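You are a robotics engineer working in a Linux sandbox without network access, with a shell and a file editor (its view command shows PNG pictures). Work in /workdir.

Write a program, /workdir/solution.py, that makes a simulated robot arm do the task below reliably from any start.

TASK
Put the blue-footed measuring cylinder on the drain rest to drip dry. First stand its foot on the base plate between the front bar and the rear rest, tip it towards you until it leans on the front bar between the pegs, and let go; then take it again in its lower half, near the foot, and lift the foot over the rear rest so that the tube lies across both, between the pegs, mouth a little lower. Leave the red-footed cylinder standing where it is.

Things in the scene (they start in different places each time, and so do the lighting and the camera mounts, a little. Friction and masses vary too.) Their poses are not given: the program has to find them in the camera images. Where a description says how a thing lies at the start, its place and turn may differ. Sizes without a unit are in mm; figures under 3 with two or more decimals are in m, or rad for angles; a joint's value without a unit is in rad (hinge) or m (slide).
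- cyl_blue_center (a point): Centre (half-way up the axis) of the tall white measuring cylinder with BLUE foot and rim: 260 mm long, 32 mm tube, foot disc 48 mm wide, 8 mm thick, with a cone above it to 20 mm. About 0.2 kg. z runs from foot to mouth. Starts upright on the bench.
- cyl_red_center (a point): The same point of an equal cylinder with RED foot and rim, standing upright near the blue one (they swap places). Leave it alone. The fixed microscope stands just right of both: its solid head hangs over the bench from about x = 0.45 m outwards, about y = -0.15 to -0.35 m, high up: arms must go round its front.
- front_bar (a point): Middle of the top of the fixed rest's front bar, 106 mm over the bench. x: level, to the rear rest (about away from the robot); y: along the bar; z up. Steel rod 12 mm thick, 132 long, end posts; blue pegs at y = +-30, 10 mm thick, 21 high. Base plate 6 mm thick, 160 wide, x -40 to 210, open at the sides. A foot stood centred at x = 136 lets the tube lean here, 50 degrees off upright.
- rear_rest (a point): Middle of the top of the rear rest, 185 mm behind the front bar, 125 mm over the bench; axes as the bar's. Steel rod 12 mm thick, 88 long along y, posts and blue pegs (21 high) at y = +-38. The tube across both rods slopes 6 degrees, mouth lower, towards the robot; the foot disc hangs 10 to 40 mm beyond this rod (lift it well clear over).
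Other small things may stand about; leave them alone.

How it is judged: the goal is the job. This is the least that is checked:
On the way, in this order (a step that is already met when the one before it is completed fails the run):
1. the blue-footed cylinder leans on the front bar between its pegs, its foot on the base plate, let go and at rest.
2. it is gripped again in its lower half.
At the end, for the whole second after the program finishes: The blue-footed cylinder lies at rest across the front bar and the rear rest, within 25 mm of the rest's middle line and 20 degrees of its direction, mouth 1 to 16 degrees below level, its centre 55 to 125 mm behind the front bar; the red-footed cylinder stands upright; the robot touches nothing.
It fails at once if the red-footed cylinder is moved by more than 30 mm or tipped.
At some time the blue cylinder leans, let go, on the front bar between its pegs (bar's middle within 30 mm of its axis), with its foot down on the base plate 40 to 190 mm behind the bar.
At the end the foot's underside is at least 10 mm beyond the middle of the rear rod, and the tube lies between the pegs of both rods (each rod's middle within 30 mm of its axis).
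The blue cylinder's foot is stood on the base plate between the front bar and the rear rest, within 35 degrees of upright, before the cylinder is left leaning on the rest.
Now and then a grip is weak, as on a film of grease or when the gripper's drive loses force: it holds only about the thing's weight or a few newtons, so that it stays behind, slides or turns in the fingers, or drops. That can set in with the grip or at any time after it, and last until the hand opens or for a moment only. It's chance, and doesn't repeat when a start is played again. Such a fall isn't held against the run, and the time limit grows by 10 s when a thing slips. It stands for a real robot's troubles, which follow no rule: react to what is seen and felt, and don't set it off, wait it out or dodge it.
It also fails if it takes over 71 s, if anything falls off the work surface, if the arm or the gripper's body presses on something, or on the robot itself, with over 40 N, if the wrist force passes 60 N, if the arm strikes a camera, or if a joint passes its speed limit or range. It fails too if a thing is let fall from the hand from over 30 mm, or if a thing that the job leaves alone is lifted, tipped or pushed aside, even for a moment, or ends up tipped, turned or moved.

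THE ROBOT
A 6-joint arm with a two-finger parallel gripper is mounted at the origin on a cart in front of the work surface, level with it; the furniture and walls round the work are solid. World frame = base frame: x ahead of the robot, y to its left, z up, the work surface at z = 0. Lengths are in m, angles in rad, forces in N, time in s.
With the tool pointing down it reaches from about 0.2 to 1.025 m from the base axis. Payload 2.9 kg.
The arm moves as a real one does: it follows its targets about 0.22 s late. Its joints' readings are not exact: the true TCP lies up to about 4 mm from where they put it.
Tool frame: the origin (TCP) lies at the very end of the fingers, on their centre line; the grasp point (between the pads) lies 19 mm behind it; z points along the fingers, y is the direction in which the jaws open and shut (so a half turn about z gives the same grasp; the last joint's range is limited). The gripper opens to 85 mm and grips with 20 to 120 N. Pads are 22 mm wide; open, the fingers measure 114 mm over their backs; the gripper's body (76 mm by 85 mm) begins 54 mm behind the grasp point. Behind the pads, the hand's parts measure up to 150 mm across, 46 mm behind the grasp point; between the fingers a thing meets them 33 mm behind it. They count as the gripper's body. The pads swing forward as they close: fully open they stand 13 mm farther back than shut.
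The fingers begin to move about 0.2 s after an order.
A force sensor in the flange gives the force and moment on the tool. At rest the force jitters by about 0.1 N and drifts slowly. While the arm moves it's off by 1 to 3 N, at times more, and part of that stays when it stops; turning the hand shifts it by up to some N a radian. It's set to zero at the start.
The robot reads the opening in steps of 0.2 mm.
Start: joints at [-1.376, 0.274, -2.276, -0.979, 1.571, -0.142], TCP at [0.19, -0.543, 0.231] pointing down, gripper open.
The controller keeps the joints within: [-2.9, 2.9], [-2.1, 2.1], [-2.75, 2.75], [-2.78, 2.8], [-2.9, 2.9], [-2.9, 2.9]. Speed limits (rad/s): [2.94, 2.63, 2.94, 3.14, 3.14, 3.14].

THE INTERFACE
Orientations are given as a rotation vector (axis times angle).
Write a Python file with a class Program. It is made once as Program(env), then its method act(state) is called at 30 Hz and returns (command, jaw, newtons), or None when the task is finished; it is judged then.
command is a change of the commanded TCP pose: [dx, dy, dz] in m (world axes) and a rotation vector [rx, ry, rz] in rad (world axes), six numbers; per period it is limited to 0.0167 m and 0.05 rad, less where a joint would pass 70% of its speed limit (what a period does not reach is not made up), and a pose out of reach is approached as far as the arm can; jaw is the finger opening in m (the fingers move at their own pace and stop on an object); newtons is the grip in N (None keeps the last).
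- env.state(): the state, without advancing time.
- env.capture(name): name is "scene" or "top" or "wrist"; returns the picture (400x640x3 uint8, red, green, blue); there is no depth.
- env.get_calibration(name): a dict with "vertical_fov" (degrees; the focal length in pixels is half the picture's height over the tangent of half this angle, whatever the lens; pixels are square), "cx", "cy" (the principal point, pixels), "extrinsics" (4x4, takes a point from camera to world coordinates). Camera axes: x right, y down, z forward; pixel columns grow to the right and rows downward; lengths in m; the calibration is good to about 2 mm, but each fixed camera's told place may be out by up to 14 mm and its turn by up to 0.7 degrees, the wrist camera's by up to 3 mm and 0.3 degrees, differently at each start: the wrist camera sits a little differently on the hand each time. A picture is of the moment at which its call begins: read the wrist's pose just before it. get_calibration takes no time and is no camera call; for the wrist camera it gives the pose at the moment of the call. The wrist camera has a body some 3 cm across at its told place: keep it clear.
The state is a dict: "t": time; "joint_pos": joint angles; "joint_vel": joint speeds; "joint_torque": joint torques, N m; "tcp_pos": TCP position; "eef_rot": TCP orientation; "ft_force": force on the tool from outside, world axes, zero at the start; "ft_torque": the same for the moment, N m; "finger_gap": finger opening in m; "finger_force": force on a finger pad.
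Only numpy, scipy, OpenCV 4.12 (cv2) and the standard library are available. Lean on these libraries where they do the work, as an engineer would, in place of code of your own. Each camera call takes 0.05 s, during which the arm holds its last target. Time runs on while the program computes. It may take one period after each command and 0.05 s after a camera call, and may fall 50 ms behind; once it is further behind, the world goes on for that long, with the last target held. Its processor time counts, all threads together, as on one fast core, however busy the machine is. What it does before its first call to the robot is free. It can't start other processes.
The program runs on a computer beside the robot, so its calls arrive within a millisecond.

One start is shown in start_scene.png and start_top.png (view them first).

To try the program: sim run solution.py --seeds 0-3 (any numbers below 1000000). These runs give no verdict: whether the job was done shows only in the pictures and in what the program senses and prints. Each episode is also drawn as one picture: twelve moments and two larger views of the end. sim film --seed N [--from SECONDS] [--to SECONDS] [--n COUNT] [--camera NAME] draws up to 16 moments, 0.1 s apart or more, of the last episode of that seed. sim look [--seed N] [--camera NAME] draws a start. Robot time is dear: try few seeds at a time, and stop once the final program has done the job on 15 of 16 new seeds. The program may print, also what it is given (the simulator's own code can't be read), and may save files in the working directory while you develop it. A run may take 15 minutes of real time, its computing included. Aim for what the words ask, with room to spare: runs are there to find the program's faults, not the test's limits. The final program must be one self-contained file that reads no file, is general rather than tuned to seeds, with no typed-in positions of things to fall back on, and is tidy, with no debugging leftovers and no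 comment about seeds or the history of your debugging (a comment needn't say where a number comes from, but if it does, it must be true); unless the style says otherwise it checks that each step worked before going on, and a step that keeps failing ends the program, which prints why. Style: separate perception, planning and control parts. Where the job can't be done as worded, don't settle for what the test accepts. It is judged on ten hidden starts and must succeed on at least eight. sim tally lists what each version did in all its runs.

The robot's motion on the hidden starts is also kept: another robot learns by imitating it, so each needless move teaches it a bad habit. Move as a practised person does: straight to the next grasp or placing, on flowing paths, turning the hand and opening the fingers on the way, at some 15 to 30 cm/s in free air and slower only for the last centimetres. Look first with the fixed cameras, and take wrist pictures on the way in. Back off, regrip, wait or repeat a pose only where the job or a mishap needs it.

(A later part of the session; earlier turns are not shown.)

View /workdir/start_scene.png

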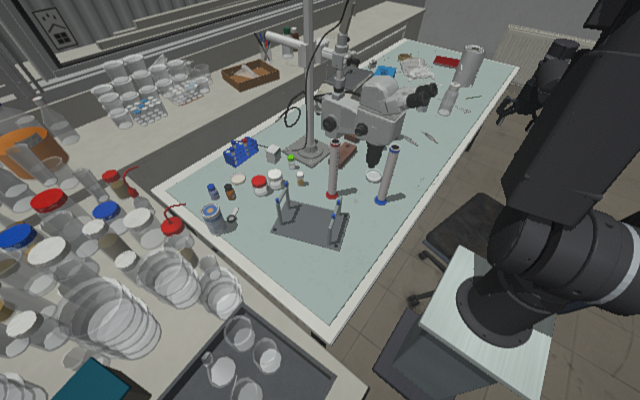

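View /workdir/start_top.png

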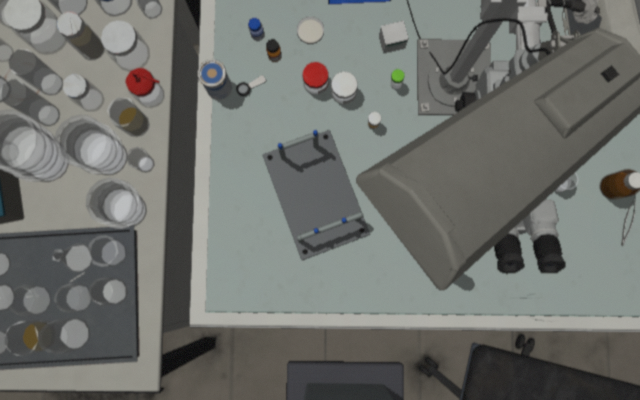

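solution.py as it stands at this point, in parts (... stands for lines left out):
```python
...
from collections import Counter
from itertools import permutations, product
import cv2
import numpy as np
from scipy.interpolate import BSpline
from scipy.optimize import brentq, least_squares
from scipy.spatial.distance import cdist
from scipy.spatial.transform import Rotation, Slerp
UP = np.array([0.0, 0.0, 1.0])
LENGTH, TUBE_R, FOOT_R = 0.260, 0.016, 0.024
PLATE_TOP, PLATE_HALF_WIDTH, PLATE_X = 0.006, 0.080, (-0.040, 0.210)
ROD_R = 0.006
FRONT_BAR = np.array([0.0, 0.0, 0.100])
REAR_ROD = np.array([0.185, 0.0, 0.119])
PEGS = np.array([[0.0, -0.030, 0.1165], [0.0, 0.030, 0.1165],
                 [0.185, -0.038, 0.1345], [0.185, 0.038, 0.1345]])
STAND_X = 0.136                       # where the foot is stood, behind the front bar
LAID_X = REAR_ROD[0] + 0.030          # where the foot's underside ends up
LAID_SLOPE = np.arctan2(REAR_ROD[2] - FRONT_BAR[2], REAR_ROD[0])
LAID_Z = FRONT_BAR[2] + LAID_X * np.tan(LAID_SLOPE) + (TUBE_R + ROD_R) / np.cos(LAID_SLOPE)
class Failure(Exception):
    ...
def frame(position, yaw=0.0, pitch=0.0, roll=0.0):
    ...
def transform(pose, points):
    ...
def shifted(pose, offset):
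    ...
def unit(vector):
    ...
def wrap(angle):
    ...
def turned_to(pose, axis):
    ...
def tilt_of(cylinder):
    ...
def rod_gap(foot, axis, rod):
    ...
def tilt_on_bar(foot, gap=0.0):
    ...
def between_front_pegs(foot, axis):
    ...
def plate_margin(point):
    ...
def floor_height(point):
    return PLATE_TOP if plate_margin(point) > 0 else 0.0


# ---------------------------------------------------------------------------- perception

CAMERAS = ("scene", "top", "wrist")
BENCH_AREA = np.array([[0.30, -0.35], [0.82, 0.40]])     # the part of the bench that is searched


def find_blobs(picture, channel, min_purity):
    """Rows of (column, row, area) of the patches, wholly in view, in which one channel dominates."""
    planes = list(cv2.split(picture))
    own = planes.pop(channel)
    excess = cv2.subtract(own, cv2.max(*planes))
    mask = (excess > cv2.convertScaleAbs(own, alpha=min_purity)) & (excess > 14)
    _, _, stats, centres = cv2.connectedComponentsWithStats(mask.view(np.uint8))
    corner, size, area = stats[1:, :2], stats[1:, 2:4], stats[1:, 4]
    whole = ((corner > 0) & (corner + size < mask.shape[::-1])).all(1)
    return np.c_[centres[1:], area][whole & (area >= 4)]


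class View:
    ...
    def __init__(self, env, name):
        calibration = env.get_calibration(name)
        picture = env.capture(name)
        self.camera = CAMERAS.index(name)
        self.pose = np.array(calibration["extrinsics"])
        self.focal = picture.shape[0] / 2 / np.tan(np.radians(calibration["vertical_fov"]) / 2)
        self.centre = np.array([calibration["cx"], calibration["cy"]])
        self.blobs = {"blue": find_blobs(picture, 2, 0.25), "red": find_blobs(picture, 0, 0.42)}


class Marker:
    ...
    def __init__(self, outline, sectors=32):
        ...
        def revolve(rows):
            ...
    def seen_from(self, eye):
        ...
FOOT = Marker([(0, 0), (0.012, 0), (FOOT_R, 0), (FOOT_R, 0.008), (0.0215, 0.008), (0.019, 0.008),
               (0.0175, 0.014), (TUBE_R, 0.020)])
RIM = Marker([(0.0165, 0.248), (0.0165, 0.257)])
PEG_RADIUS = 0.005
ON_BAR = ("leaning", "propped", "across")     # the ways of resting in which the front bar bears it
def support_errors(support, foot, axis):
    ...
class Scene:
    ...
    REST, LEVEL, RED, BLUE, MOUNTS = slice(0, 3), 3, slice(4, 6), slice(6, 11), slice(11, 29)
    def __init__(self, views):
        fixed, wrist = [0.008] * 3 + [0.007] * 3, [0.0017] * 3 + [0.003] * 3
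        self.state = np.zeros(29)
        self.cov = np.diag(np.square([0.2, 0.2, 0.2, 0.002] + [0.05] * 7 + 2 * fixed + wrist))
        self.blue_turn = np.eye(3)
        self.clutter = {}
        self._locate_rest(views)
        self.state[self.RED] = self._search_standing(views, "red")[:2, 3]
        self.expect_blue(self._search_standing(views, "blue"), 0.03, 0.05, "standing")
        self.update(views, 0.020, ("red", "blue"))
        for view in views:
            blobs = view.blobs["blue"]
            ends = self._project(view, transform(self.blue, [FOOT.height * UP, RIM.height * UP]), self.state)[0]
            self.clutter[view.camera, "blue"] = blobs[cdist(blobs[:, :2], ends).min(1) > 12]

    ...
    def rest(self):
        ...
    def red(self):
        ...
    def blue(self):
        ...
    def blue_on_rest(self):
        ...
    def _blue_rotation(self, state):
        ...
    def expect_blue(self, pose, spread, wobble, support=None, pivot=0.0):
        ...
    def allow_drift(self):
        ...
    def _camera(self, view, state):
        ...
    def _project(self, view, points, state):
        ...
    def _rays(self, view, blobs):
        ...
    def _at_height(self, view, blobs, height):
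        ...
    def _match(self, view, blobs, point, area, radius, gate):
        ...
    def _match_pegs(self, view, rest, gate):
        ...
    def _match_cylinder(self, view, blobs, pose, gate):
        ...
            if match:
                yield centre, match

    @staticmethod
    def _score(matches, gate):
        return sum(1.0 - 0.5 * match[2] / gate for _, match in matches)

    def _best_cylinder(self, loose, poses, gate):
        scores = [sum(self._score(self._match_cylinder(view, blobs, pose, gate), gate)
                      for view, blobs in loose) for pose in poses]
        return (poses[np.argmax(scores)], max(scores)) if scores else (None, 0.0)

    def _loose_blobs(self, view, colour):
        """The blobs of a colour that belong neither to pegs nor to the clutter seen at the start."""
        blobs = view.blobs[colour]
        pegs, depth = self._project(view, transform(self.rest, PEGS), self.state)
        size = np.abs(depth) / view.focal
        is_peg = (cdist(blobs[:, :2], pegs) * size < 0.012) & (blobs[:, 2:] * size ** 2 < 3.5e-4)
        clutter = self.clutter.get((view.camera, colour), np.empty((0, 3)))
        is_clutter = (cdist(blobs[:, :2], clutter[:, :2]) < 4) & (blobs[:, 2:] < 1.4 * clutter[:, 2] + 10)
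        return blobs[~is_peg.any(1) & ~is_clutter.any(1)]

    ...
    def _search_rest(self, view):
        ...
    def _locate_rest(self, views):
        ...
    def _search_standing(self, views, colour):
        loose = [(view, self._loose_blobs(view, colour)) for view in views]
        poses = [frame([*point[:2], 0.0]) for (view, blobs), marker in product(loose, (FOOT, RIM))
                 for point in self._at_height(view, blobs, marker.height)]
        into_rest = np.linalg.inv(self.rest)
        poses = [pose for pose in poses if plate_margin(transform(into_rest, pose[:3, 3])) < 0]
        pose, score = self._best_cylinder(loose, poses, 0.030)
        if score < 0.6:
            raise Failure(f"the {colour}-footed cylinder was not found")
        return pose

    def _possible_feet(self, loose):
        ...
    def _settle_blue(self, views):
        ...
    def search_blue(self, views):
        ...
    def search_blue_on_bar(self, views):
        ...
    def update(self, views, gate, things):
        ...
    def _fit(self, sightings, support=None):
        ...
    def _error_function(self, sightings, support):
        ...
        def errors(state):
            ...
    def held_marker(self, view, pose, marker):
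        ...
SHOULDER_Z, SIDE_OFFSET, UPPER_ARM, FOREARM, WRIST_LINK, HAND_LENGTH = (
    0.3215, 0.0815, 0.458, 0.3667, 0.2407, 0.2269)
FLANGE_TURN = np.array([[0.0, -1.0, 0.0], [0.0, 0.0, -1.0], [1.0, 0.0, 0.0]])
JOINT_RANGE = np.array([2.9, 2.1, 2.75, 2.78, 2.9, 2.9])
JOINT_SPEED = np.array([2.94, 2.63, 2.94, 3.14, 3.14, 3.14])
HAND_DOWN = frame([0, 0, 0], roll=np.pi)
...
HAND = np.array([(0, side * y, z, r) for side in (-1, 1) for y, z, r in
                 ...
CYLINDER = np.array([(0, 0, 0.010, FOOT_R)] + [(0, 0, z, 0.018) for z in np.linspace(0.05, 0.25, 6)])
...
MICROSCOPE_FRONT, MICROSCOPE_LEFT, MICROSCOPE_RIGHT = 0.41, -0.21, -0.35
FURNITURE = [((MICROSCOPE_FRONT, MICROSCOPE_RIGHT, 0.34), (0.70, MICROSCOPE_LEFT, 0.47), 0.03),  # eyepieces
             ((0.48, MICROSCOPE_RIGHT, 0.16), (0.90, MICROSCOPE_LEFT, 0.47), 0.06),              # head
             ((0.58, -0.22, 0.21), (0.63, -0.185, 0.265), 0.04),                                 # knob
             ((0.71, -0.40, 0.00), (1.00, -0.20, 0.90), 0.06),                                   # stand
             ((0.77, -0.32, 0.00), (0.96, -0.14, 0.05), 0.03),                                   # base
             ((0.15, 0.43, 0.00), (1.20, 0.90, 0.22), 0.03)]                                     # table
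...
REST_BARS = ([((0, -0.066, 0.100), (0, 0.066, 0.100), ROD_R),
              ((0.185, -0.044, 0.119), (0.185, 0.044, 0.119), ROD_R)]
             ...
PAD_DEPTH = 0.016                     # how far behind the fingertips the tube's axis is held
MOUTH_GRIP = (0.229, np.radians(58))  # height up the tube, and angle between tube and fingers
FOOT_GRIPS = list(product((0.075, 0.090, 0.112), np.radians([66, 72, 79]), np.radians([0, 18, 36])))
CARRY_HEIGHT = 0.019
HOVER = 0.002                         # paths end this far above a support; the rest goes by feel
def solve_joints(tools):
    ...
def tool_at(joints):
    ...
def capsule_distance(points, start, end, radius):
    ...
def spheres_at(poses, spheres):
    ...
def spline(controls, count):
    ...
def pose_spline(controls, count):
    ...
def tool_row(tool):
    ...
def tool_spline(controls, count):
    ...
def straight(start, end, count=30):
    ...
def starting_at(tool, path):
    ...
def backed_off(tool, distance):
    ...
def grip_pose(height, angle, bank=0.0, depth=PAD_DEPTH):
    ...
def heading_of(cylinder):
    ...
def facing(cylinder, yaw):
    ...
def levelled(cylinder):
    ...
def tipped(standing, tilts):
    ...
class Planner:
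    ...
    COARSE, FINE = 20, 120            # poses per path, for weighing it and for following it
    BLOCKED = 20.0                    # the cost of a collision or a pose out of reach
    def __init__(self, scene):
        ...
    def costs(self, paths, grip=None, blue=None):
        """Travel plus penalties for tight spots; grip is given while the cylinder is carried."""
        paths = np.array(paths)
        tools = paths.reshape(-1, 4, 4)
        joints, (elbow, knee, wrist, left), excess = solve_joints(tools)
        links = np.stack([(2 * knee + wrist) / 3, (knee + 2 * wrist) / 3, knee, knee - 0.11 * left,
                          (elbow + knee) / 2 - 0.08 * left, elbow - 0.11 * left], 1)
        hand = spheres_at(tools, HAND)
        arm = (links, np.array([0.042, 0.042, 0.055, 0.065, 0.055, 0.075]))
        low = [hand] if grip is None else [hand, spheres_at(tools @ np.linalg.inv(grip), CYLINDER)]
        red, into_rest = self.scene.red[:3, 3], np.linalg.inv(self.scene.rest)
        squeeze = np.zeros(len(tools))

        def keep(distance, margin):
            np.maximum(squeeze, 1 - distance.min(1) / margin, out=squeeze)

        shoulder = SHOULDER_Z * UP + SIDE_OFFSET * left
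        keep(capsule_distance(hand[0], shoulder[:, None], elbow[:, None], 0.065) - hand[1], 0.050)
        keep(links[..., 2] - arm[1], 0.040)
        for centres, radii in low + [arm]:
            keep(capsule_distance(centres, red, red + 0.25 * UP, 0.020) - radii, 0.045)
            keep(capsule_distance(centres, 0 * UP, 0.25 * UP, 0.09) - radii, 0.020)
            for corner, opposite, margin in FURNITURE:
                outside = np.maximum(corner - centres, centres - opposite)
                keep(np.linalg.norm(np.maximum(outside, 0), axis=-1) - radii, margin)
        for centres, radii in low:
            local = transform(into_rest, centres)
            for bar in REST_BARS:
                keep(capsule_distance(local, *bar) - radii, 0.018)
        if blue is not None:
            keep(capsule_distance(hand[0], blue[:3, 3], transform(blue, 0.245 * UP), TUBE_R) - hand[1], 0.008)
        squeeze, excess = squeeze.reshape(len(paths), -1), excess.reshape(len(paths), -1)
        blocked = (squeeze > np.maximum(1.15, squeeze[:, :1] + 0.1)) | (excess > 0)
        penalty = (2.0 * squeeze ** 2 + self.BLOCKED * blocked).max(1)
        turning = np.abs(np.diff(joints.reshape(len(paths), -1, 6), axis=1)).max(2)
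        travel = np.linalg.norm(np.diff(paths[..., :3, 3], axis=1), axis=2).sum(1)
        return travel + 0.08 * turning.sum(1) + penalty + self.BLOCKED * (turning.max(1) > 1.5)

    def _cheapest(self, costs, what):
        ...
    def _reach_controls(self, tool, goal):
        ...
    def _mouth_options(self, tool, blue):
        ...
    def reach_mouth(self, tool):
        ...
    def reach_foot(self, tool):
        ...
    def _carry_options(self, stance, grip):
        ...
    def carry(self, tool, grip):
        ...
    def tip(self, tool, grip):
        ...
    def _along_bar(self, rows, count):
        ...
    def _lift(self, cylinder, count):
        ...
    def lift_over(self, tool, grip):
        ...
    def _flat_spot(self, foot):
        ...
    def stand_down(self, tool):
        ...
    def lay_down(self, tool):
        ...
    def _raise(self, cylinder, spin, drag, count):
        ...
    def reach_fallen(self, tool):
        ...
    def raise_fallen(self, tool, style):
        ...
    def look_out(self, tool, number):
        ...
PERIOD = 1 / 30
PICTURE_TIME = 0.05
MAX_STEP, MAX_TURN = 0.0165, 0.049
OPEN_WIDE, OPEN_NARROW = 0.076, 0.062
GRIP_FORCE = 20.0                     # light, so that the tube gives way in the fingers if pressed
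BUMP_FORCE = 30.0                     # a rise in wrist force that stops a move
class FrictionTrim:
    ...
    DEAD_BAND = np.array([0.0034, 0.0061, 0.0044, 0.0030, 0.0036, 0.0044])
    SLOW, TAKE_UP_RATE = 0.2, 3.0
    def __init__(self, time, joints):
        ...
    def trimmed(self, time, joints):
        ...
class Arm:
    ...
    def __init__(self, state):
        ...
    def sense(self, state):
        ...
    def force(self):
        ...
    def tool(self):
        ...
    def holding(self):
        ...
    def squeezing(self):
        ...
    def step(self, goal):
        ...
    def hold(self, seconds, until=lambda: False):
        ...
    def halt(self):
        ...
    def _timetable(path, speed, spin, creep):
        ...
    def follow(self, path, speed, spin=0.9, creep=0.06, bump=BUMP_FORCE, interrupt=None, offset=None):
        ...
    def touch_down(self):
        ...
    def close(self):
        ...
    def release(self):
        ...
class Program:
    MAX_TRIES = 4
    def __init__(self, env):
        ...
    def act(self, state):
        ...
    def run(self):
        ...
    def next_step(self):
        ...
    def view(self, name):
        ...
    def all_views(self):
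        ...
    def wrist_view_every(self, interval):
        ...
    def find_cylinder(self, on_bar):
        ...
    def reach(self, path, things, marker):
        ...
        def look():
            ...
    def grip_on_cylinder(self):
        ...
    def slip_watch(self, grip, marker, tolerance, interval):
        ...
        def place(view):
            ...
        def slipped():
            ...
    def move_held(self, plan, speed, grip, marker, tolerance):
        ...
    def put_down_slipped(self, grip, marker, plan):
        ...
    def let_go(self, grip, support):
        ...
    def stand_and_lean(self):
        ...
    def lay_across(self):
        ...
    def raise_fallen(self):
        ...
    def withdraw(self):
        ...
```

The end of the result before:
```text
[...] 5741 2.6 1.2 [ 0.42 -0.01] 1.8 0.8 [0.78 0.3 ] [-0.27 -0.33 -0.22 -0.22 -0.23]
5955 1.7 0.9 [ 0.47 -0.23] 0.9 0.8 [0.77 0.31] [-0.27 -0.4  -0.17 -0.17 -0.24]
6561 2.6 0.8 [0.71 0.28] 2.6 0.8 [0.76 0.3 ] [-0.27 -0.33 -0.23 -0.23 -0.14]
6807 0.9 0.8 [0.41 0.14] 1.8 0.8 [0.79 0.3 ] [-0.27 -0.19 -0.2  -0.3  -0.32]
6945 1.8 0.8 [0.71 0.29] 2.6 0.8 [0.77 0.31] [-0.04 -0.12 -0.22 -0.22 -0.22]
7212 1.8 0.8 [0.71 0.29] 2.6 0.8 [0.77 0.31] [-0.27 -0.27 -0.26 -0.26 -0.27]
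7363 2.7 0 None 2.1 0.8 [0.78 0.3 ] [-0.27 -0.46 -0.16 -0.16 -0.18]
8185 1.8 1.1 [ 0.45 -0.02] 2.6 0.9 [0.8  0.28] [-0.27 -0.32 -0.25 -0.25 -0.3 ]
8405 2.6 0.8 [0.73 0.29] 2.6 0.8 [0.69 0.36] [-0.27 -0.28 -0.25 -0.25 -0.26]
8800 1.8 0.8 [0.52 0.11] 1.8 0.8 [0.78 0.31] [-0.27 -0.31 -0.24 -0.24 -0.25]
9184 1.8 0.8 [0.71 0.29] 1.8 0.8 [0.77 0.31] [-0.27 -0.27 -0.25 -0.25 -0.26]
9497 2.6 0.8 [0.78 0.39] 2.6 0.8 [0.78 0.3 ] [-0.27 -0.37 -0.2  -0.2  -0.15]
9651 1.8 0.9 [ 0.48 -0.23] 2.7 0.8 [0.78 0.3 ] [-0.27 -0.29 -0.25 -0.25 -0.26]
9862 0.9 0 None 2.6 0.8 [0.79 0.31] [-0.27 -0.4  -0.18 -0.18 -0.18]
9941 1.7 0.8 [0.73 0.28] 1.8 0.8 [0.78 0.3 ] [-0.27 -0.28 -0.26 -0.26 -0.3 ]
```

```bash
cd /workdir && python3 - <<'E'
s=open('solution.py').read()
def rep(a,b):
    global s
    assert s.count(a)==1,a
    s=s.replace(a,b)
rep('''# the part of the bench that is searched
''','''# the part of the bench that is searched
BESIDE_MICROSCOPE = (-0.19, 0.17)                        # a range of y, preferred for the cylinders
''')
a=s.index("    def _best_cylinder");b=s.index("    def _loose_blobs")
s=s[:a]+'''    def _best_cylinder(self, loose, poses, gate, bonus=lambda pose: 0.0):
        scores = [sum((self._score(self._match_cylinder(view, blobs, pose, gate), gate)
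                       for view, blobs in loose), bonus(pose)) for pose in poses]
        return (poses[np.argmax(scores)], max(scores)) if scores else (None, 0.0)

'''+s[b:]
rep('''        pose, score = self._best_cylinder(loose, poses, 0.030)
        if score < 0.6:
''','''
        def bonus(pose):
            """Credit for a likely place, and for any colour where a marker may be partly hidden."""
            ends = transform(pose, [FOOT.height * UP, RIM.height * UP])
            glimpses = sum((cdist(self._project(view, ends, self.state)[0], blobs[:, :2]) < 9).any(1).sum()
                           for view, blobs in loose)
            return 0.5 * glimpses + 0.7 * (BESIDE_MICROSCOPE[0] < pose[1, 3] < BESIDE_MICROSCOPE[1])

        pose, score = self._best_cylinder(loose, poses, 0.030, bonus)
        if score < 1.6:
''')
rep('''        keep(links[..., 2] - arm[1], 0.040)
''','''        keep(links[..., 2] - arm[1], 0.040)
        keep(-excess[:, None], 0.10)
''')
open('solution.py','w').write(s)
E
cat > dev/marg.py <<'E'
from dev.off import *
import glob
orig=S.Scene._best_cylinder;out=[]
def spy(self,loose,poses,gate,bonus=lambda p:0.):
    b,s=orig(self,loose,poses,gate,bonus);far=[p for p in poses if np.linalg.norm((p-b)[:3,3])>.04];b2,s2=orig(self,loose,far,gate,bonus)
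    out.append((round(s-s2,1),round(s,1),b[:2,3].round(2).tolist(),None if b2 is None else b2[:2,3].round(2).tolist()));return b,s
S.Scene._best_cylinder=spy;A=[]
for f in sorted(glob.glob('d/s/*.pk')+glob.glob('d/r*.pk')):
    if 'd/s' in f: g=pickle.load(open(f,'rb'))
    else: p=load(f[3:7])[1];g={q[0]:(q[2],q[3]) for q in p[:2]}
    e=Env(g);out.clear();sc=S.Scene([S.View(e,'scene'),S.View(e,'top')]);A+=[(*o,f) for o in out]
for a in sorted(A,key=lambda a:a[0])[:10]:print(a)
g=pickle.load(open('d/s/6807.pk','rb'));e=Env(g);v=S.View(e,'scene');print(v.blobs['red'].round());sc=S.Scene([v,S.View(e,'top')])
for m in (S.FOOT,S.RIM):
    c,a=m.seen_from(v.pose[:3,3]-sc.red[:3,3]);px,d=sc._project(v,S.transform(sc.red,c),sc.state);print(px,a*(v.focal/d)**2)
E
export OMP_NUM_THREADS=1 OPENBLAS_NUM_THREADS=1; python3 -m dev.cal solution 20 > d/c1.txt & python3 -m dev.rand2 solution > d/c2.txt & python3 -m dev.starts > d/c3.txt & python3 -m dev.marg; wait; cat d/c1.txt d/c2.txt; grep -v "^[0-9]" d/c3.txt; grep "6945\|6807\|5955\|2313" d/c3.txt
```

```text
(np.float64(0.5), np.float64(2.6), [0.62, -0.07], [0.5, 0.11], 'd/s/5955.pk')
(np.float64(0.5), np.float64(2.6), [0.5, -0.04], [0.41, 0.13], 'd/s/6807.pk')
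(np.float64(1.4), np.float64(3.4), [0.66, -0.08], [0.53, 0.1], 'd/s/1345.pk')
(np.float64(1.4), np.float64(3.5), [0.7, -0.08], [0.55, 0.11], 'd/s/6807.pk')
(np.float64(1.4), np.float64(3.5), [0.65, -0.07], [0.52, 0.11], 'd/s/8800.pk')
(np.float64(1.4), np.float64(2.6), [0.63, -0.01], [0.81, 0.12], 'd/s/9862.pk')
(np.float64(1.5), np.float64(3.5), [0.71, -0.04], [0.67, -0.01], 'd/s/5741.pk')
(np.float64(1.6), np.float64(3.5), [0.62, -0.08], [0.79, 0.29], 'd/r5095.pk')
(np.float64(1.6), np.float64(3.5), [0.59, -0.11], [0.78, 0.29], 'd/r6668.pk')
(np.float64(1.6), np.float64(3.5), [0.63, -0.12], [0.79, 0.28], 'd/r7380.pk')
[[253.  44.   6.]
 [435.  56. 164.]
 [234. 142.  11.]
 [117. 179.  37.]
 [ 98. 184. 121.]
 [240. 187. 133.]
 [121. 200.  52.]
 [ 35. 212. 621.]
 [165. 214.  25.]
 [349. 215.  39.]
 [164. 233. 284.]]
[347.8235 214.1008] 74.42697258161832
[354.2905 165.2644] 23.95397768841473
bad 0 of 380 [10.4621 16.8964 23.0562] [1.1312 3.0472 5.4313]
refused 0
[[-0.0024  0.0055 -0.3491  0.0685]
 [ 0.0148  0.0155 -0.3491  0.0685]
 [ 0.0292  0.0231 -0.0698  0.0685]
 [ 0.0535  0.028   1.0472  0.0701]
 [ 0.1148  0.0289  1.6057  0.0835]
 [ 0.1833  0.0298  2.1642  0.1089]]
2313 [ 0.49  0.16  0.54  0.66 -0.05  0.59  0.06] [4, 4] [['R', ''], ['FR', 'F']] [1.2 0.3 0.4 0.3 0.3] 1.0
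5955 [ 0.46  0.22  0.43  0.47 -0.07  0.63 -0.08] [4, 4] [['R', 'F'], ['R', '']] [1.2 0.5 0.4 0.3 0.3] 1.0
6807 [ 0.52  0.21  0.44  0.5  -0.04  0.7  -0.09] [4, 4] [['', 'F'], ['FR', '']] [1.3 0.5 0.4 0.3 0.3] 1.0
6945 [ 0.49  0.19  0.5   0.63 -0.02  0.53 -0.  ] [4, 4] [['FR', ''], ['FR', 'F']] [1.3 0.7 0.4 0.3 0.3] 1.9
```

```bash
cd /workdir && python3 - <<'E'
from dev.off import *
import glob
g=pickle.load(open('d/s/6807.pk','rb'));im=g['scene'][1]
print(im[163:168,354]);print(im[210:219,347]);print('brick',im[160:164,335])
def blobs(pic,pur,k):
    r,g,b=cv2.split(pic);ex=cv2.subtract(cv2.subtract(r,cv2.max(g,b)),cv2.convertScaleAbs(cv2.subtract(g,b),alpha=k))
    m=(ex>cv2.convertScaleAbs(r,alpha=pur))&(ex>14);_,_,s,c=cv2.connectedComponentsWithStats(m.view(np.uint8));return np.c_[c,s[:,4]][1:]
D=[]
for f in sorted(glob.glob('d/s/*.pk')):
    g=pickle.load(open(f,'rb'));e=Env(g);v=S.View(e,'scene');sc=S.Scene([v,S.View(e,'top')]);X=[]
    for m in (S.FOOT,S.RIM):
        c,a=m.seen_from(v.pose[:3,3]-sc.red[:3,3]);px,d=sc._project(v,S.transform(sc.red,c),sc.state);X.append((px,a*(v.focal/d)**2))
    D.append((g['scene'][1],X,sc,v))
for pur,k in((.42,0),(.36,0),(.33,0),(.3,1),(.3,2),(.25,2)):
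    Rr=[];n=0
    for im,X,sc,v in D:
        b=blobs(im,pur,k);n+=len(sc._at_height(v,b[b[:,2]>=4],.1));Rr.append([max([0]+[x[2]/a for x in b if np.hypot(*(x[:2]-px))<5]) for px,a in X])
    Rr=np.sort(Rr,0);print(pur,k,n/len(D),Rr[[0,1,2,3,4,20,-2,-1]].T.round(2).tolist())
E
```

```text
[[130 134 133]
 [158 155 155]
 [122  99  98]
 [ 94  56  54]
 [ 93  68  67]]
[[ 93  99  99]
 [ 93 102 101]
 [ 95 102 101]
 [101  89  87]
 [109  70  69]
 [107  65  63]
 [117  64  61]
 [125  65  63]
 [109  69  65]]
brick [[88 76 70]
 [65 62 59]
 [59 59 55]
 [62 59 57]]
0.42 0 2.2195121951219514 [[0.1, 0.17, 0.45, 0.52, 0.67, 0.78, 0.87, 0.87], [0.0, 0.2, 0.34, 0.34, 0.37, 0.7, 0.88, 0.89]]
0.36 0 2.317073170731707 [[0.12, 0.3, 0.48, 0.7, 0.75, 0.82, 0.9, 0.91], [0.38, 0.43, 0.48, 0.54, 0.59, 0.8, 0.96, 0.97]]
0.33 0 2.8536585365853657 [[0.13, 0.39, 0.48, 0.73, 0.79, 0.86, 0.92, 0.93], [0.42, 0.52, 0.62, 0.62, 0.67, 0.82, 0.98, 1.06]]
0.3 1 2.2195121951219514 [[0.13, 0.43, 0.48, 0.7, 0.79, 0.86, 0.93, 0.94], [0.5, 0.56, 0.66, 0.68, 0.68, 0.85, 0.96, 1.06]]
0.3 2 2.2195121951219514 [[0.12, 0.4, 0.48, 0.68, 0.77, 0.85, 0.93, 0.94], [0.29, 0.56, 0.66, 0.66, 0.66, 0.8, 0.96, 1.06]]
0.25 2 2.2195121951219514 [[0.16, 0.51, 0.57, 0.7, 0.82, 0.88, 0.95, 0.97], [0.63, 0.66, 0.71, 0.72, 0.82, 0.9, 1.04, 1.11]]
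```

```bash
cd /workdir && python3 - <<'E'
s=open('solution.py').read()
def rep(a,b):
    global s
    assert s.count(a)==1,a
    s=s.replace(a,b)
rep("def find_blobs(picture, channel, min_purity):","def find_blobs(picture, channel):")
rep('''    excess = cv2.subtract(own, cv2.max(*planes))
    mask = (excess > cv2.convertScaleAbs(own, alpha=min_purity)) & (excess > 14)
''','''    off_hue = cv2.convertScaleAbs(cv2.subtract(*planes), alpha=2.0)     # brown in red, purple in blue
    excess = cv2.subtract(cv2.subtract(own, cv2.max(*planes)), off_hue)
    mask = (excess > cv2.convertScaleAbs(own, alpha=0.25)) & (excess > 14)
''')
rep('find_blobs(picture, 2, 0.25), "red": find_blobs(picture, 0, 0.42)','find_blobs(picture, 2), "red": find_blobs(picture, 0)')
open('solution.py','w').write(s)
E
export OMP_NUM_THREADS=1 OPENBLAS_NUM_THREADS=1; python3 -m dev.cal solution 20 > d/c1.txt & python3 -m dev.starts > d/c4.txt & python3 -m dev.marg | head -6; wait; cat d/c1.txt; diff d/c3.txt d/c4.txt | grep '^[<>]' | sort -k2,2 -s | cut -c1-130; python3 -m pyflakes solution.py; python3 - <<'E'
from dev.off import *
import dev.solution_v2 as O
d=[]
for i in ('2972','5131','4584','3611'):
    for q in load(i)[1]:
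        a=S.find_blobs(q[3],2);b=O.find_blobs(q[3],2,.25)
        for x in a:
            if x[2]>20: j=np.hypot(*(b[:,:2]-x[:2]).T).argmin();d.append((np.hypot(*(b[j,:2]-x[:2])),b[j,2]/x[2]))
print(np.percentile(d,[50,99,100],axis=0));t=time.time();[S.find_blobs(q[3],2) for _ in range(50)];print((time.time()-t)/50)
E
```

```text
(np.float64(0.5), np.float64(2.6), [0.62, -0.07], [0.5, 0.11], 'd/s/5955.pk')
(np.float64(1.4), np.float64(3.5), [0.7, -0.08], [0.55, 0.11], 'd/s/6807.pk')
(np.float64(1.5), np.float64(3.5), [0.71, -0.04], [0.67, -0.01], 'd/s/5741.pk')
(np.float64(1.6), np.float64(3.5), [0.62, -0.08], [0.79, 0.29], 'd/r5095.pk')
(np.float64(1.6), np.float64(3.5), [0.59, -0.11], [0.78, 0.29], 'd/r6668.pk')
(np.float64(1.6), np.float64(3.5), [0.63, -0.12], [0.79, 0.28], 'd/r7380.pk')
bad 0 of 380 [10.2154 16.9833 21.98  ] [1.207  3.0143 5.3324]
< 0103 [ 0.49  0.2   0.54  0.6  -0.05  0.51  0.04] [4, 4] [['FR', ''], ['FR', 'F']] [1.2 0.4 0.4 0.3 0.3] 0.8
> 0103 [ 0.49  0.2   0.54  0.6  -0.06  0.51  0.04] [4, 4] [['FR', ''], ['FR', 'F']] [1.2 0.4 0.4 0.3 0.3] 0.8
< 0579 [ 0.49  0.21  0.53  0.69 -0.06  0.45 -0.01] [4, 4] [['FR', ''], ['FR', 'F']] [1.1 0.4 0.4 0.3 0.3] 0.2
> 0579 [ 0.49  0.21  0.53  0.69 -0.06  0.45 -0.01] [4, 4] [['FR', 'F'], ['FR', 'F']] [1.1 0.4 0.4 0.3 0.3] 0.2
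< 0584 [ 0.49  0.19  0.54  0.47 -0.07  0.57 -0.14] [4, 4] [['FR', ''], ['FR', '']] [1.8 1.3 0.4 0.3 0.3] 1.3
> 0584 [ 0.49  0.19  0.54  0.47 -0.07  0.57 -0.14] [4, 4] [['FR', 'F'], ['FR', '']] [1.9 1.3 0.4 0.3 0.3] 1.3
< 1811 [0.45 0.15 0.39 0.63 0.02 0.47 0.01] [4, 4] [['FR', 'F'], ['FR', 'F']] [1.1 0.5 0.4 0.4 0.3] 1.6
> 1811 [0.45 0.15 0.39 0.63 0.02 0.47 0.02] [4, 4] [['FR', 'F'], ['FR', 'F']] [1.1 0.5 0.4 0.4 0.3] 1.6
< 2341 [0.48 0.2  0.45 0.61 0.02 0.42 0.05] [4, 4] [['FR', ''], ['FR', 'F']] [1.1 0.7 0.4 0.3 0.3] 0.5
> 2341 [0.48 0.2  0.45 0.61 0.02 0.42 0.05] [4, 4] [['FR', 'F'], ['FR', 'F']] [1.1 1.  0.4 0.3 0.3] 1.6
< 2805 [ 0.46  0.21  0.54  0.65 -0.03  0.5   0.03] [4, 4] [['FR', ''], ['FR', 'F']] [1.1 0.3 0.4 0.3 0.3] 0.5
> 2805 [ 0.46  0.21  0.54  0.65 -0.03  0.5   0.04] [4, 4] [['FR', 'F'], ['FR', 'F']] [1.1 0.3 0.4 0.3 0.3] 0.5
< 3633 [ 0.47  0.18  0.64  0.67 -0.07  0.51 -0.08] [4, 4] [['FR', ''], ['FR', 'F']] [1.1 0.5 0.4 0.3 0.3] 1.0
> 3633 [ 0.47  0.18  0.64  0.67 -0.06  0.51 -0.08] [4, 4] [['FR', ''], ['FR', 'F']] [1.1 0.5 0.4 0.3 0.3] 1.0
< 4080 [ 0.46  0.18  0.63  0.46 -0.04  0.62 -0.1 ] [4, 4] [['FR', ''], ['FR', '']] [1.2 0.4 0.4 0.3 0.3] 0.8
> 4080 [ 0.46  0.18  0.63  0.46 -0.04  0.62 -0.1 ] [4, 4] [['FR', 'F'], ['FR', '']] [1.2 0.4 0.4 0.3 0.3] 0.8
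< 4866 [0.49 0.19 0.42 0.51 0.01 0.63 0.04] [4, 4] [['FR', ''], ['FR', '']] [1.3 0.3 0.4 0.3 0.3] 1.0
> 4866 [0.49 0.19 0.42 0.51 0.03 0.63 0.04] [4, 4] [['FR', ''], ['FR', '']] [1.3 0.3 0.4 0.3 0.3] 1.0
< 5282 [ 0.46  0.18  0.61  0.47 -0.05  0.55 -0.11] [4, 4] [['FR', ''], ['FR', '']] [1.4 0.6 0.4 0.3 0.3] 0.5
> 5282 [ 0.46  0.18  0.61  0.47 -0.05  0.55 -0.11] [4, 4] [['FR', 'F'], ['FR', '']] [1.3 0.6 0.4 0.3 0.3] 0.5
< 5394 [ 0.46  0.21  0.6   0.6  -0.01  0.43  0.05] [4, 4] [['FR', ''], ['', '']] [1.1 0.4 0.4 0.3 0.3] 1.0
> 5394 [ 0.46  0.22  0.6   0.6  -0.01  0.43  0.05] [4, 4] [['FR', 'F'], ['', '']] [1.1 0.4 0.4 0.3 0.3] 1.0
< 5741 [ 0.5   0.19  0.47  0.43 -0.04  0.71 -0.05] [4, 4] [['FR', 'F'], ['FR', '']] [1.3 0.4 0.4 0.3 0.4] 1.0
> 5741 [ 0.49  0.19  0.47  0.43 -0.04  0.71 -0.05] [4, 4] [['FR', 'F'], ['FR', '']] [1.3 0.4 0.4 0.3 0.4] 1.0
< 6561 [ 0.49  0.21  0.56  0.44  0.01  0.7  -0.04] [4, 4] [['FR', 'F'], ['FR', 'F']] [1.3 0.4 0.4 0.4 0.3] 1.0
> 6561 [ 0.49  0.21  0.56  0.44  0.01  0.7  -0.04] [4, 4] [['FR', 'F'], ['FR', 'F']] [1.3 0.4 0.4 0.3 0.4] 1.0
< 6807 [ 0.52  0.21  0.44  0.5  -0.04  0.7  -0.09] [4, 4] [['', 'F'], ['FR', '']] [1.3 0.5 0.4 0.3 0.3] 1.0
> 6807 [ 0.52  0.22  0.43  0.5  -0.04  0.7  -0.09] [4, 4] [['FR', 'F'], ['FR', '']] [1.3 0.5 0.4 0.3 0.3] 1.0
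< 7212 [ 0.5   0.2   0.52  0.64 -0.07  0.44  0.03] [4, 4] [['FR', ''], ['FR', 'F']] [1.1 0.4 0.4 0.3 0.3] -0.1
> 7212 [ 0.5   0.2   0.52  0.64 -0.07  0.44  0.03] [4, 4] [['FR', 'F'], ['FR', 'F']] [1.1 0.4 0.4 0.3 0.3] -0.1
< 8185 [ 0.51  0.17  0.59  0.47 -0.04  0.59 -0.04] [4, 4] [['FR', ''], ['FR', 'F']] [1.2 0.4 0.4 0.3 0.3] 1.0
> 8185 [ 0.51  0.17  0.59  0.47 -0.05  0.59 -0.04] [4, 4] [['FR', 'F'], ['FR', 'F']] [1.2 0.4 0.4 0.3 0.3] 1.0
< 9497 [ 0.48  0.21  0.57  0.44 -0.    0.62  0.08] [4, 4] [['FR', 'F'], ['FR', 'F']] [1.3 0.3 0.4 0.3 0.3] 1.0
> 9497 [ 0.48  0.21  0.57  0.43 -0.    0.62  0.08] [4, 4] [['FR', 'F'], ['FR', 'F']] [1.3 0.3 0.4 0.3 0.3] 1.0
< 9941 [ 0.51  0.2   0.59  0.48 -0.01  0.6  -0.13] [4, 4] [['FR', ''], ['FR', '']] [1.2 0.6 0.4 0.3 0.3] 1.3
> 9941 [ 0.51  0.2   0.59  0.48 -0.01  0.6  -0.12] [4, 4] [['FR', 'F'], ['FR', '']] [1.2 0.6 0.4 0.3 0.3] 1.3
[[0.     1.    ]
 [0.0189 1.0017]
 [0.0885 1.0063]]
0.001199359893798828
```

```bash
cd /workdir && python3 - <<'E'
s=open('solution.py').read()
def rep(a,b):
    global s
    assert s.count(a)==1,a
    s=s.replace(a,b)
rep('''        poses = [frame([*point[:2], 0.0]) for (view, blobs), marker in product(loose, (FOOT, RIM))
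                 for point in self._at_height(view, blobs, marker.height)]
        into_rest = np.linalg.inv(self.rest)
        poses = [pose for pose in poses if plate_margin(transform(into_rest, pose[:3, 3])) < 0]
''','''        poses, into_rest = [], np.linalg.inv(self.rest)
        for (view, blobs), marker in product(loose, (FOOT, RIM)):
            for point in self._at_height(view, blobs, marker.height):
                centre, _ = marker.seen_from(view.pose[:3, 3] - point + marker.height * UP)
                if plate_margin(transform(into_rest, point)) < 0:
                    poses.append(frame([*(point - centre)[:2], 0.0]))
''')
open('solution.py','w').write(s)
E
export OMP_NUM_THREADS=1 OPENBLAS_NUM_THREADS=1; python3 -m dev.cal solution 20 > d/c1.txt & python3 -m dev.starts > d/c4.txt & python3 -m dev.marg | head -4; wait; cat d/c1.txt; cut -c1-130 d/c4.txt
```

```text
(np.float64(0.0), np.float64(3.7), [0.64, -0.05], [0.67, -0.09], 'd/r2309.pk')
(np.float64(0.5), np.float64(3.7), [0.71, -0.05], [0.68, -0.02], 'd/s/5741.pk')
(np.float64(0.5), np.float64(2.7), [0.63, -0.09], [0.51, 0.1], 'd/s/5955.pk')
(np.float64(1.0), np.float64(2.7), [0.66, -0.05], [0.63, -0.01], 'd/s/2313.pk')
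d/r2309.pk True [-4. 16. 15. -6.  1.  6.] [ -5.  11.  15. -12.   0.  -1.]
d/r2309.pk True [  2.   3.  17. -19.   3.  -6.] [ -0.   8.  15. -12.   0.  -1.]
d/r2309.pk True [ -5.  -1. -14.  16.  -3. -11.] [ 4. -4.  9. -7. -0.  0.]
d/r2309.pk True [ 14.   6.  33. -13.  19.  -0.] [ -0.   5.  16. -12.   1.  -1.]
d/r2309.pk True [ -2.  -5. -12.  11.   3. -13.] [ 4. -7.  9. -7.  0.  0.]
d/r2309.pk True [ 12.   6.  31. -11.  17.   2.] [ -1.   4.  16. -12.   1.  -1.]
d/r2309.pk True [ -7.  -2.  11. -25.  -4. -12.] [ -4.   8.  14. -12.  -0.  -0.]
d/r2309.pk True [ 13. -11.   3.   4.  16. -19.] [  9. -10.  12.  -9.   1.  -1.]
d/r2309.pk True [ 16.  -2.  37. -24.  21. -10.] [ -0.   4.  17. -13.   1.  -1.]
d/r2309.pk True [ -3.   8.  19. -17.   4.  -6.] [ -5.  11.  15. -12.   0.  -1.]
d/r2309.pk True [  9. -12.  -2.  -0.  10. -24.] [ 9. -6. 12. -8.  1. -0.]
d/r2309.pk True [ -6.   1. -19.  15.  -5.  -8.] [ 5. -3.  9. -7. -0.  0.]
d/r2309.pk True [ 4. 14. 22. -6.  9.  7.] [ -3.   9.  16. -12.   1.  -1.]
d/r2309.pk True [  7.  -5.  -3.  10.  15. -12.] [ 5. -9. 10. -7.  1. -0.]
d/r2309.pk True [-6. 12. 12. -8. -2.  4.] [ -4.   9.  15. -12.  -0.  -0.]
d/r2309.pk True [  3.  -4.  24. -27.   9. -15.] [ -3.   6.  15. -12.   0.  -1.]
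d/r2309.pk True [ -6.  -1.  11. -23.  -4. -10.] [ -3.   7.  14. -12.  -0.  -0.]
d/r2309.pk True [ 3.  6. -8. 19.  4. -3.] [ 6. -2. 10. -7.  0. -0.]
d/r2309.pk True [  2.   3. -11.  14.   2.   0.] [ 8. -6. 10. -8.  0.  0.]
d/r2309.pk True [ -4.   2.  15. -23.  -1.  -9.] [ -3.   9.  15. -12.  -0.  -1.]
bad 20 of 380 [10.6529 17.4998 26.6967] [ 1.2122  3.3305 15.4567]
0103 [ 0.49  0.2   0.54  0.6  -0.06  0.51  0.04] [4, 4] [['FR', ''], ['FR', 'F']] [1.2 0.4 0.4 0.3 0.3] 0.8
0579 [ 0.49  0.21  0.53  0.69 -0.06  0.45 -0.01] [4, 4] [['FR', 'F'], ['FR', 'F']] [1.1 0.4 0.4 0.3 0.3] 0.2
0584 [ 0.49  0.19  0.54  0.47 -0.07  0.57 -0.14] [4, 4] [['FR', 'F'], ['FR', '']] [1.9 1.3 0.4 0.3 0.3] 1.3
1345 [ 0.48  0.17  0.46  0.67 -0.09  0.43 -0.14] [4, 4] [['FR', ''], ['FR', 'F']] [1.1 0.7 0.4 0.3 0.3] 1.3
1403 [ 0.49  0.21  0.56  0.68 -0.11  0.43 -0.17] [4, 4] [['FR', ''], ['FR', 'F']] [2.  1.7 0.4 0.3 0.3] 1.3
1811 [0.45 0.15 0.39 0.63 0.02 0.47 0.01] [4, 4] [['FR', 'F'], ['FR', 'F']] [1.1 0.5 0.4 0.4 0.3] 1.6
1812 [ 0.5   0.19  0.55  0.66 -0.02  0.49 -0.14] [4, 4] [['FR', ''], ['FR', '']] [1.1 0.7 0.4 0.3 0.3] 1.3
2285 [ 0.47  0.18  0.35  0.48 -0.08  0.65 -0.06] [4, 4] [['FR', 'F'], ['FR', '']] [1.2 0.4 0.4 0.3 0.3] 1.0
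2309 [ 0.47  0.18  0.43  0.69 -0.06  0.56 -0.04] [4, 4] [['FR', ''], ['FR', '']] [1.1 0.4 0.4 0.3 0.3] 1.3
2313 [ 0.49  0.16  0.54  0.66 -0.05  0.59  0.06] [4, 4] [['R', ''], ['FR', 'F']] [1.2 0.3 0.4 0.3 0.3] 1.0
2341 [0.48 0.19 0.45 0.61 0.02 0.42 0.05] [4, 4] [['FR', 'F'], ['FR', 'F']] [1.1 1.  0.4 0.3 0.3] 1.6
2580 [ 0.49  0.21  0.62  0.47 -0.02  0.53  0.02] [4, 4] [['FR', 'F'], ['', '']] [1.2 0.5 0.4 0.3 0.3] 0.5
2805 [ 0.46  0.21  0.54  0.65 -0.03  0.5   0.03] [4, 4] [['FR', 'F'], ['FR', 'F']] [1.1 0.3 0.4 0.3 0.3] 0.5
3413 [ 0.5   0.21  0.56  0.67 -0.05  0.43  0.03] [4, 4] [['FR', ''], ['FR', 'F']] [1.1 0.5 0.4 0.3 0.3] -0.1
3633 [ 0.47  0.18  0.64  0.67 -0.07  0.52 -0.08] [4, 4] [['FR', ''], ['FR', 'F']] [1.1 0.5 0.4 0.3 0.3] 1.0
4080 [ 0.46  0.17  0.63  0.46 -0.04  0.62 -0.1 ] [4, 4] [['FR', 'F'], ['FR', '']] [1.2 0.4 0.4 0.3 0.3] 0.8
4760 [ 0.48  0.18  0.43  0.49 -0.1   0.68 -0.09] [4, 4] [['FR', 'F'], ['FR', '']] [1.3 0.4 0.4 0.3 0.3] 1.0
4866 [0.49 0.19 0.42 0.51 0.02 0.63 0.04] [4, 4] [['FR', ''], ['FR', '']] [1.3 0.3 0.4 0.3 0.3] 1.0
5038 [ 0.47  0.2   0.63  0.5  -0.04  0.68 -0.11] [4, 4] [['FR', 'F'], ['FR', '']] [1.3 0.5 0.4 0.3 0.3] 1.0
5073 [ 0.5   0.22  0.51  0.42 -0.    0.56  0.04] [4, 4] [['FR', 'F'], ['FR', 'F']] [1.2 0.3 0.4 0.4 0.3] -0.1
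5282 [ 0.46  0.18  0.61  0.47 -0.05  0.55 -0.11] [4, 4] [['FR', 'F'], ['FR', '']] [1.3 0.6 0.4 0.3 0.3] 0.5
5394 [ 0.46  0.22  0.6   0.6  -0.01  0.45  0.04] [4, 4] [['FR', 'F'], ['FR', '']] [1.1 0.4 0.4 0.3 0.3] 0.8
5402 [ 0.5   0.16  0.5   0.64 -0.    0.42  0.07] [4, 4] [['FR', 'F'], ['FR', 'F']] [1.1 0.6 0.4 0.3 0.3] 0.2
5441 [ 0.47  0.17  0.43  0.45 -0.01  0.64 -0.08] [4, 4] [['FR', 'F'], ['FR', '']] [1.2 0.4 0.4 0.3 0.3] 1.0
5457 [ 0.47  0.2   0.44  0.69 -0.02  0.44  0.  ] [4, 4] [['FR', ''], ['FR', 'F']] [1.1 0.4 0.4 0.3 0.3] 0.2
5500 [ 0.51  0.17  0.36  0.48 -0.07  0.54 -0.  ] [4, 4] [['FR', 'F'], ['FR', 'F']] [1.2 0.3 0.4 0.3 0.3] 0.8
5741 [ 0.49  0.19  0.47  0.43 -0.04  0.71 -0.05] [4, 4] [['FR', 'F'], ['FR', '']] [1.3 0.4 0.4 0.3 0.3] 1.0
5955 [ 0.46  0.22  0.43  0.47 -0.07  0.63 -0.09] [4, 4] [['R', 'F'], ['R', '']] [1.2 0.5 0.4 0.3 0.3] 1.0
6561 [ 0.49  0.21  0.56  0.44  0.01  0.7  -0.04] [4, 4] [['FR', 'F'], ['FR', 'F']] [1.3 0.4 0.4 0.3 0.4] 1.0
6807 [ 0.52  0.21  0.43  0.5  -0.04  0.7  -0.09] [4, 4] [['FR', 'F'], ['FR', '']] [1.3 0.5 0.4 0.3 0.3] 1.0
6945 [ 0.49  0.19  0.5   0.63 -0.02  0.53 -0.01] [4, 4] [['FR', ''], ['FR', 'F']] [1.3 0.7 0.4 0.3 0.3] 1.9
7212 [ 0.5   0.2   0.52  0.64 -0.07  0.44  0.03] [4, 4] [['FR', 'F'], ['FR', 'F']] [1.1 0.4 0.4 0.3 0.3] -0.1
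7363 [ 0.48  0.17  0.63  0.45 -0.03  0.56 -0.12] [4, 4] [['FR', 'F'], ['FR', '']] [1.1 0.5 0.4 0.3 0.3] 1.0
8185 [ 0.51  0.17  0.59  0.47 -0.05  0.59 -0.04] [4, 4] [['FR', 'F'], ['FR', 'F']] [1.2 0.4 0.4 0.3 0.3] 1.0
8405 [0.51 0.19 0.42 0.7  0.02 0.52 0.03] [4, 4] [['FR', 'F'], ['FR', 'F']] [1.1 0.4 0.4 0.3 0.3] 1.0
8800 [ 0.49  0.22  0.54  0.66 -0.08  0.5  -0.11] [4, 4] [['FR', ''], ['FR', '']] [1.1 0.6 0.4 0.3 0.3] 1.3
9184 [ 0.5   0.21  0.38  0.66 -0.05  0.52  0.02] [4, 4] [['FR', ''], ['FR', '']] [1.2 0.4 0.4 0.3 0.3] 0.8
9497 [ 0.48  0.21  0.57  0.44 -0.    0.62  0.08] [4, 4] [['FR', 'F'], ['FR', 'F']] [1.3 0.3 0.4 0.3 0.3] 1.0
9651 [ 0.5   0.2   0.52  0.66 -0.04  0.5  -0.06] [4, 4] [['FR', ''], ['FR', 'F']] [1.1 0.5 0.4 0.3 0.3] 1.3
9862 [ 0.47  0.2   0.56  0.64 -0.02  0.56  0.06] [4, 4] [['R', ''], ['FR', 'F']] [1.2 0.3 0.4 0.3 0.3] 1.3
9941 [ 0.51  0.2   0.59  0.48 -0.01  0.6  -0.13] [4, 4] [['FR', 'F'], ['FR', '']] [1.2 0.6 0.4 0.3 0.3] 1.3
```

```bash
cd /workdir && sed -i 's/self._best_cylinder(loose, poses, 0.030, bonus)/self._best_cylinder(loose, poses, 0.012, bonus)/; s/blobs\[:, :2\]) < 9).any/blobs[:, :2]) < 7).any/; s/self.update(views, 0.020, ("red", "blue"))/self.update(views, 0.015, ("red", "blue"))/' solution.py
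export OMP_NUM_THREADS=1 OPENBLAS_NUM_THREADS=1; python3 -m dev.cal solution 30 > d/c1.txt & python3 -m dev.cal solution 30 x > d/c2.txt & python3 -m dev.starts > d/c5.txt & python3 -m dev.marg | head -5; wait; cat d/c1.txt d/c2.txt; grep -v "\[4, 4\] \[\['FR', '.*\['FR'" d/c5.txt
cat > dev/cal2.py <<'E'
from dev.off import *
import glob,copy
rng=np.random.default_rng(0);n=0;E=[]
for f in sorted(glob.glob('d/s/*.pk')):
    g=pickle.load(open(f,'rb'));e=Env(g);V=[S.View(e,'scene'),S.View(e,'top')];ref=S.Scene(V)
    rel=lambda s:np.r_[s.state[4:6]-s.state[:2],s.state[6:8]-s.state[:2]]
    for k in range(15):
        V2=[]
        for v in V:
            r,eye=ref._camera(v,ref.state);w=copy.copy(v);w.pose=np.eye(4);u=rng.uniform(-1,1,6)
            w.pose[:3,:3]=R.from_rotvec(u[3:]*.0122).as_matrix()@r;w.pose[:3,3]=eye+u[:3]*.014;V2.append(w)
        try: d=np.abs(rel(S.Scene(V2))-rel(ref)).max();E.append(d);d>.015 and print(f,d)
        except S.Failure as x: print(f,x)
print(len(E),np.percentile(E,[50,90,99,100]))
E
python3 -m dev.cal2
```

```text
(np.float64(0.5), np.float64(2.7), [0.63, -0.09], [0.51, 0.1], 'd/s/5955.pk')
(np.float64(1.4), np.float64(3.6), [0.7, -0.09], [0.56, 0.09], 'd/s/6807.pk')
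(np.float64(1.5), np.float64(3.7), [0.67, -0.09], [0.64, -0.05], 'd/r2309.pk')
(np.float64(1.5), np.float64(2.7), [0.66, -0.05], [0.81, 0.07], 'd/s/2313.pk')
(np.float64(1.5), np.float64(3.7), [0.71, -0.05], [0.68, -0.02], 'd/s/5741.pk')
bad 0 of 570 [10.2137 16.727  22.4847] [1.1711 2.7476 5.0854]
d/r4982.pk True [ 7.  4. 15.  2. 10.  2.] [ 2.  0.  9. -1.  4. -0.]
bad 1 of 570 [13.938  22.8913 30.2453] [1.592  3.6642 6.3572]
2313 [ 0.49  0.16  0.54  0.66 -0.05  0.59  0.06] [4, 4] [['R', ''], ['FR', 'F']] [1.2 0.3 0.4 0.3 0.3] 1.0
5955 [ 0.46  0.22  0.43  0.47 -0.07  0.63 -0.09] [4, 4] [['R', 'F'], ['R', '']] [1.2 0.5 0.4 0.3 0.3] 1.0
9862 [ 0.47  0.2   0.56  0.64 -0.02  0.56  0.06] [4, 4] [['R', ''], ['FR', 'F']] [1.2 0.3 0.4 0.3 0.3] 1.3
615 [0.002  0.004  0.0056 0.0068]
```

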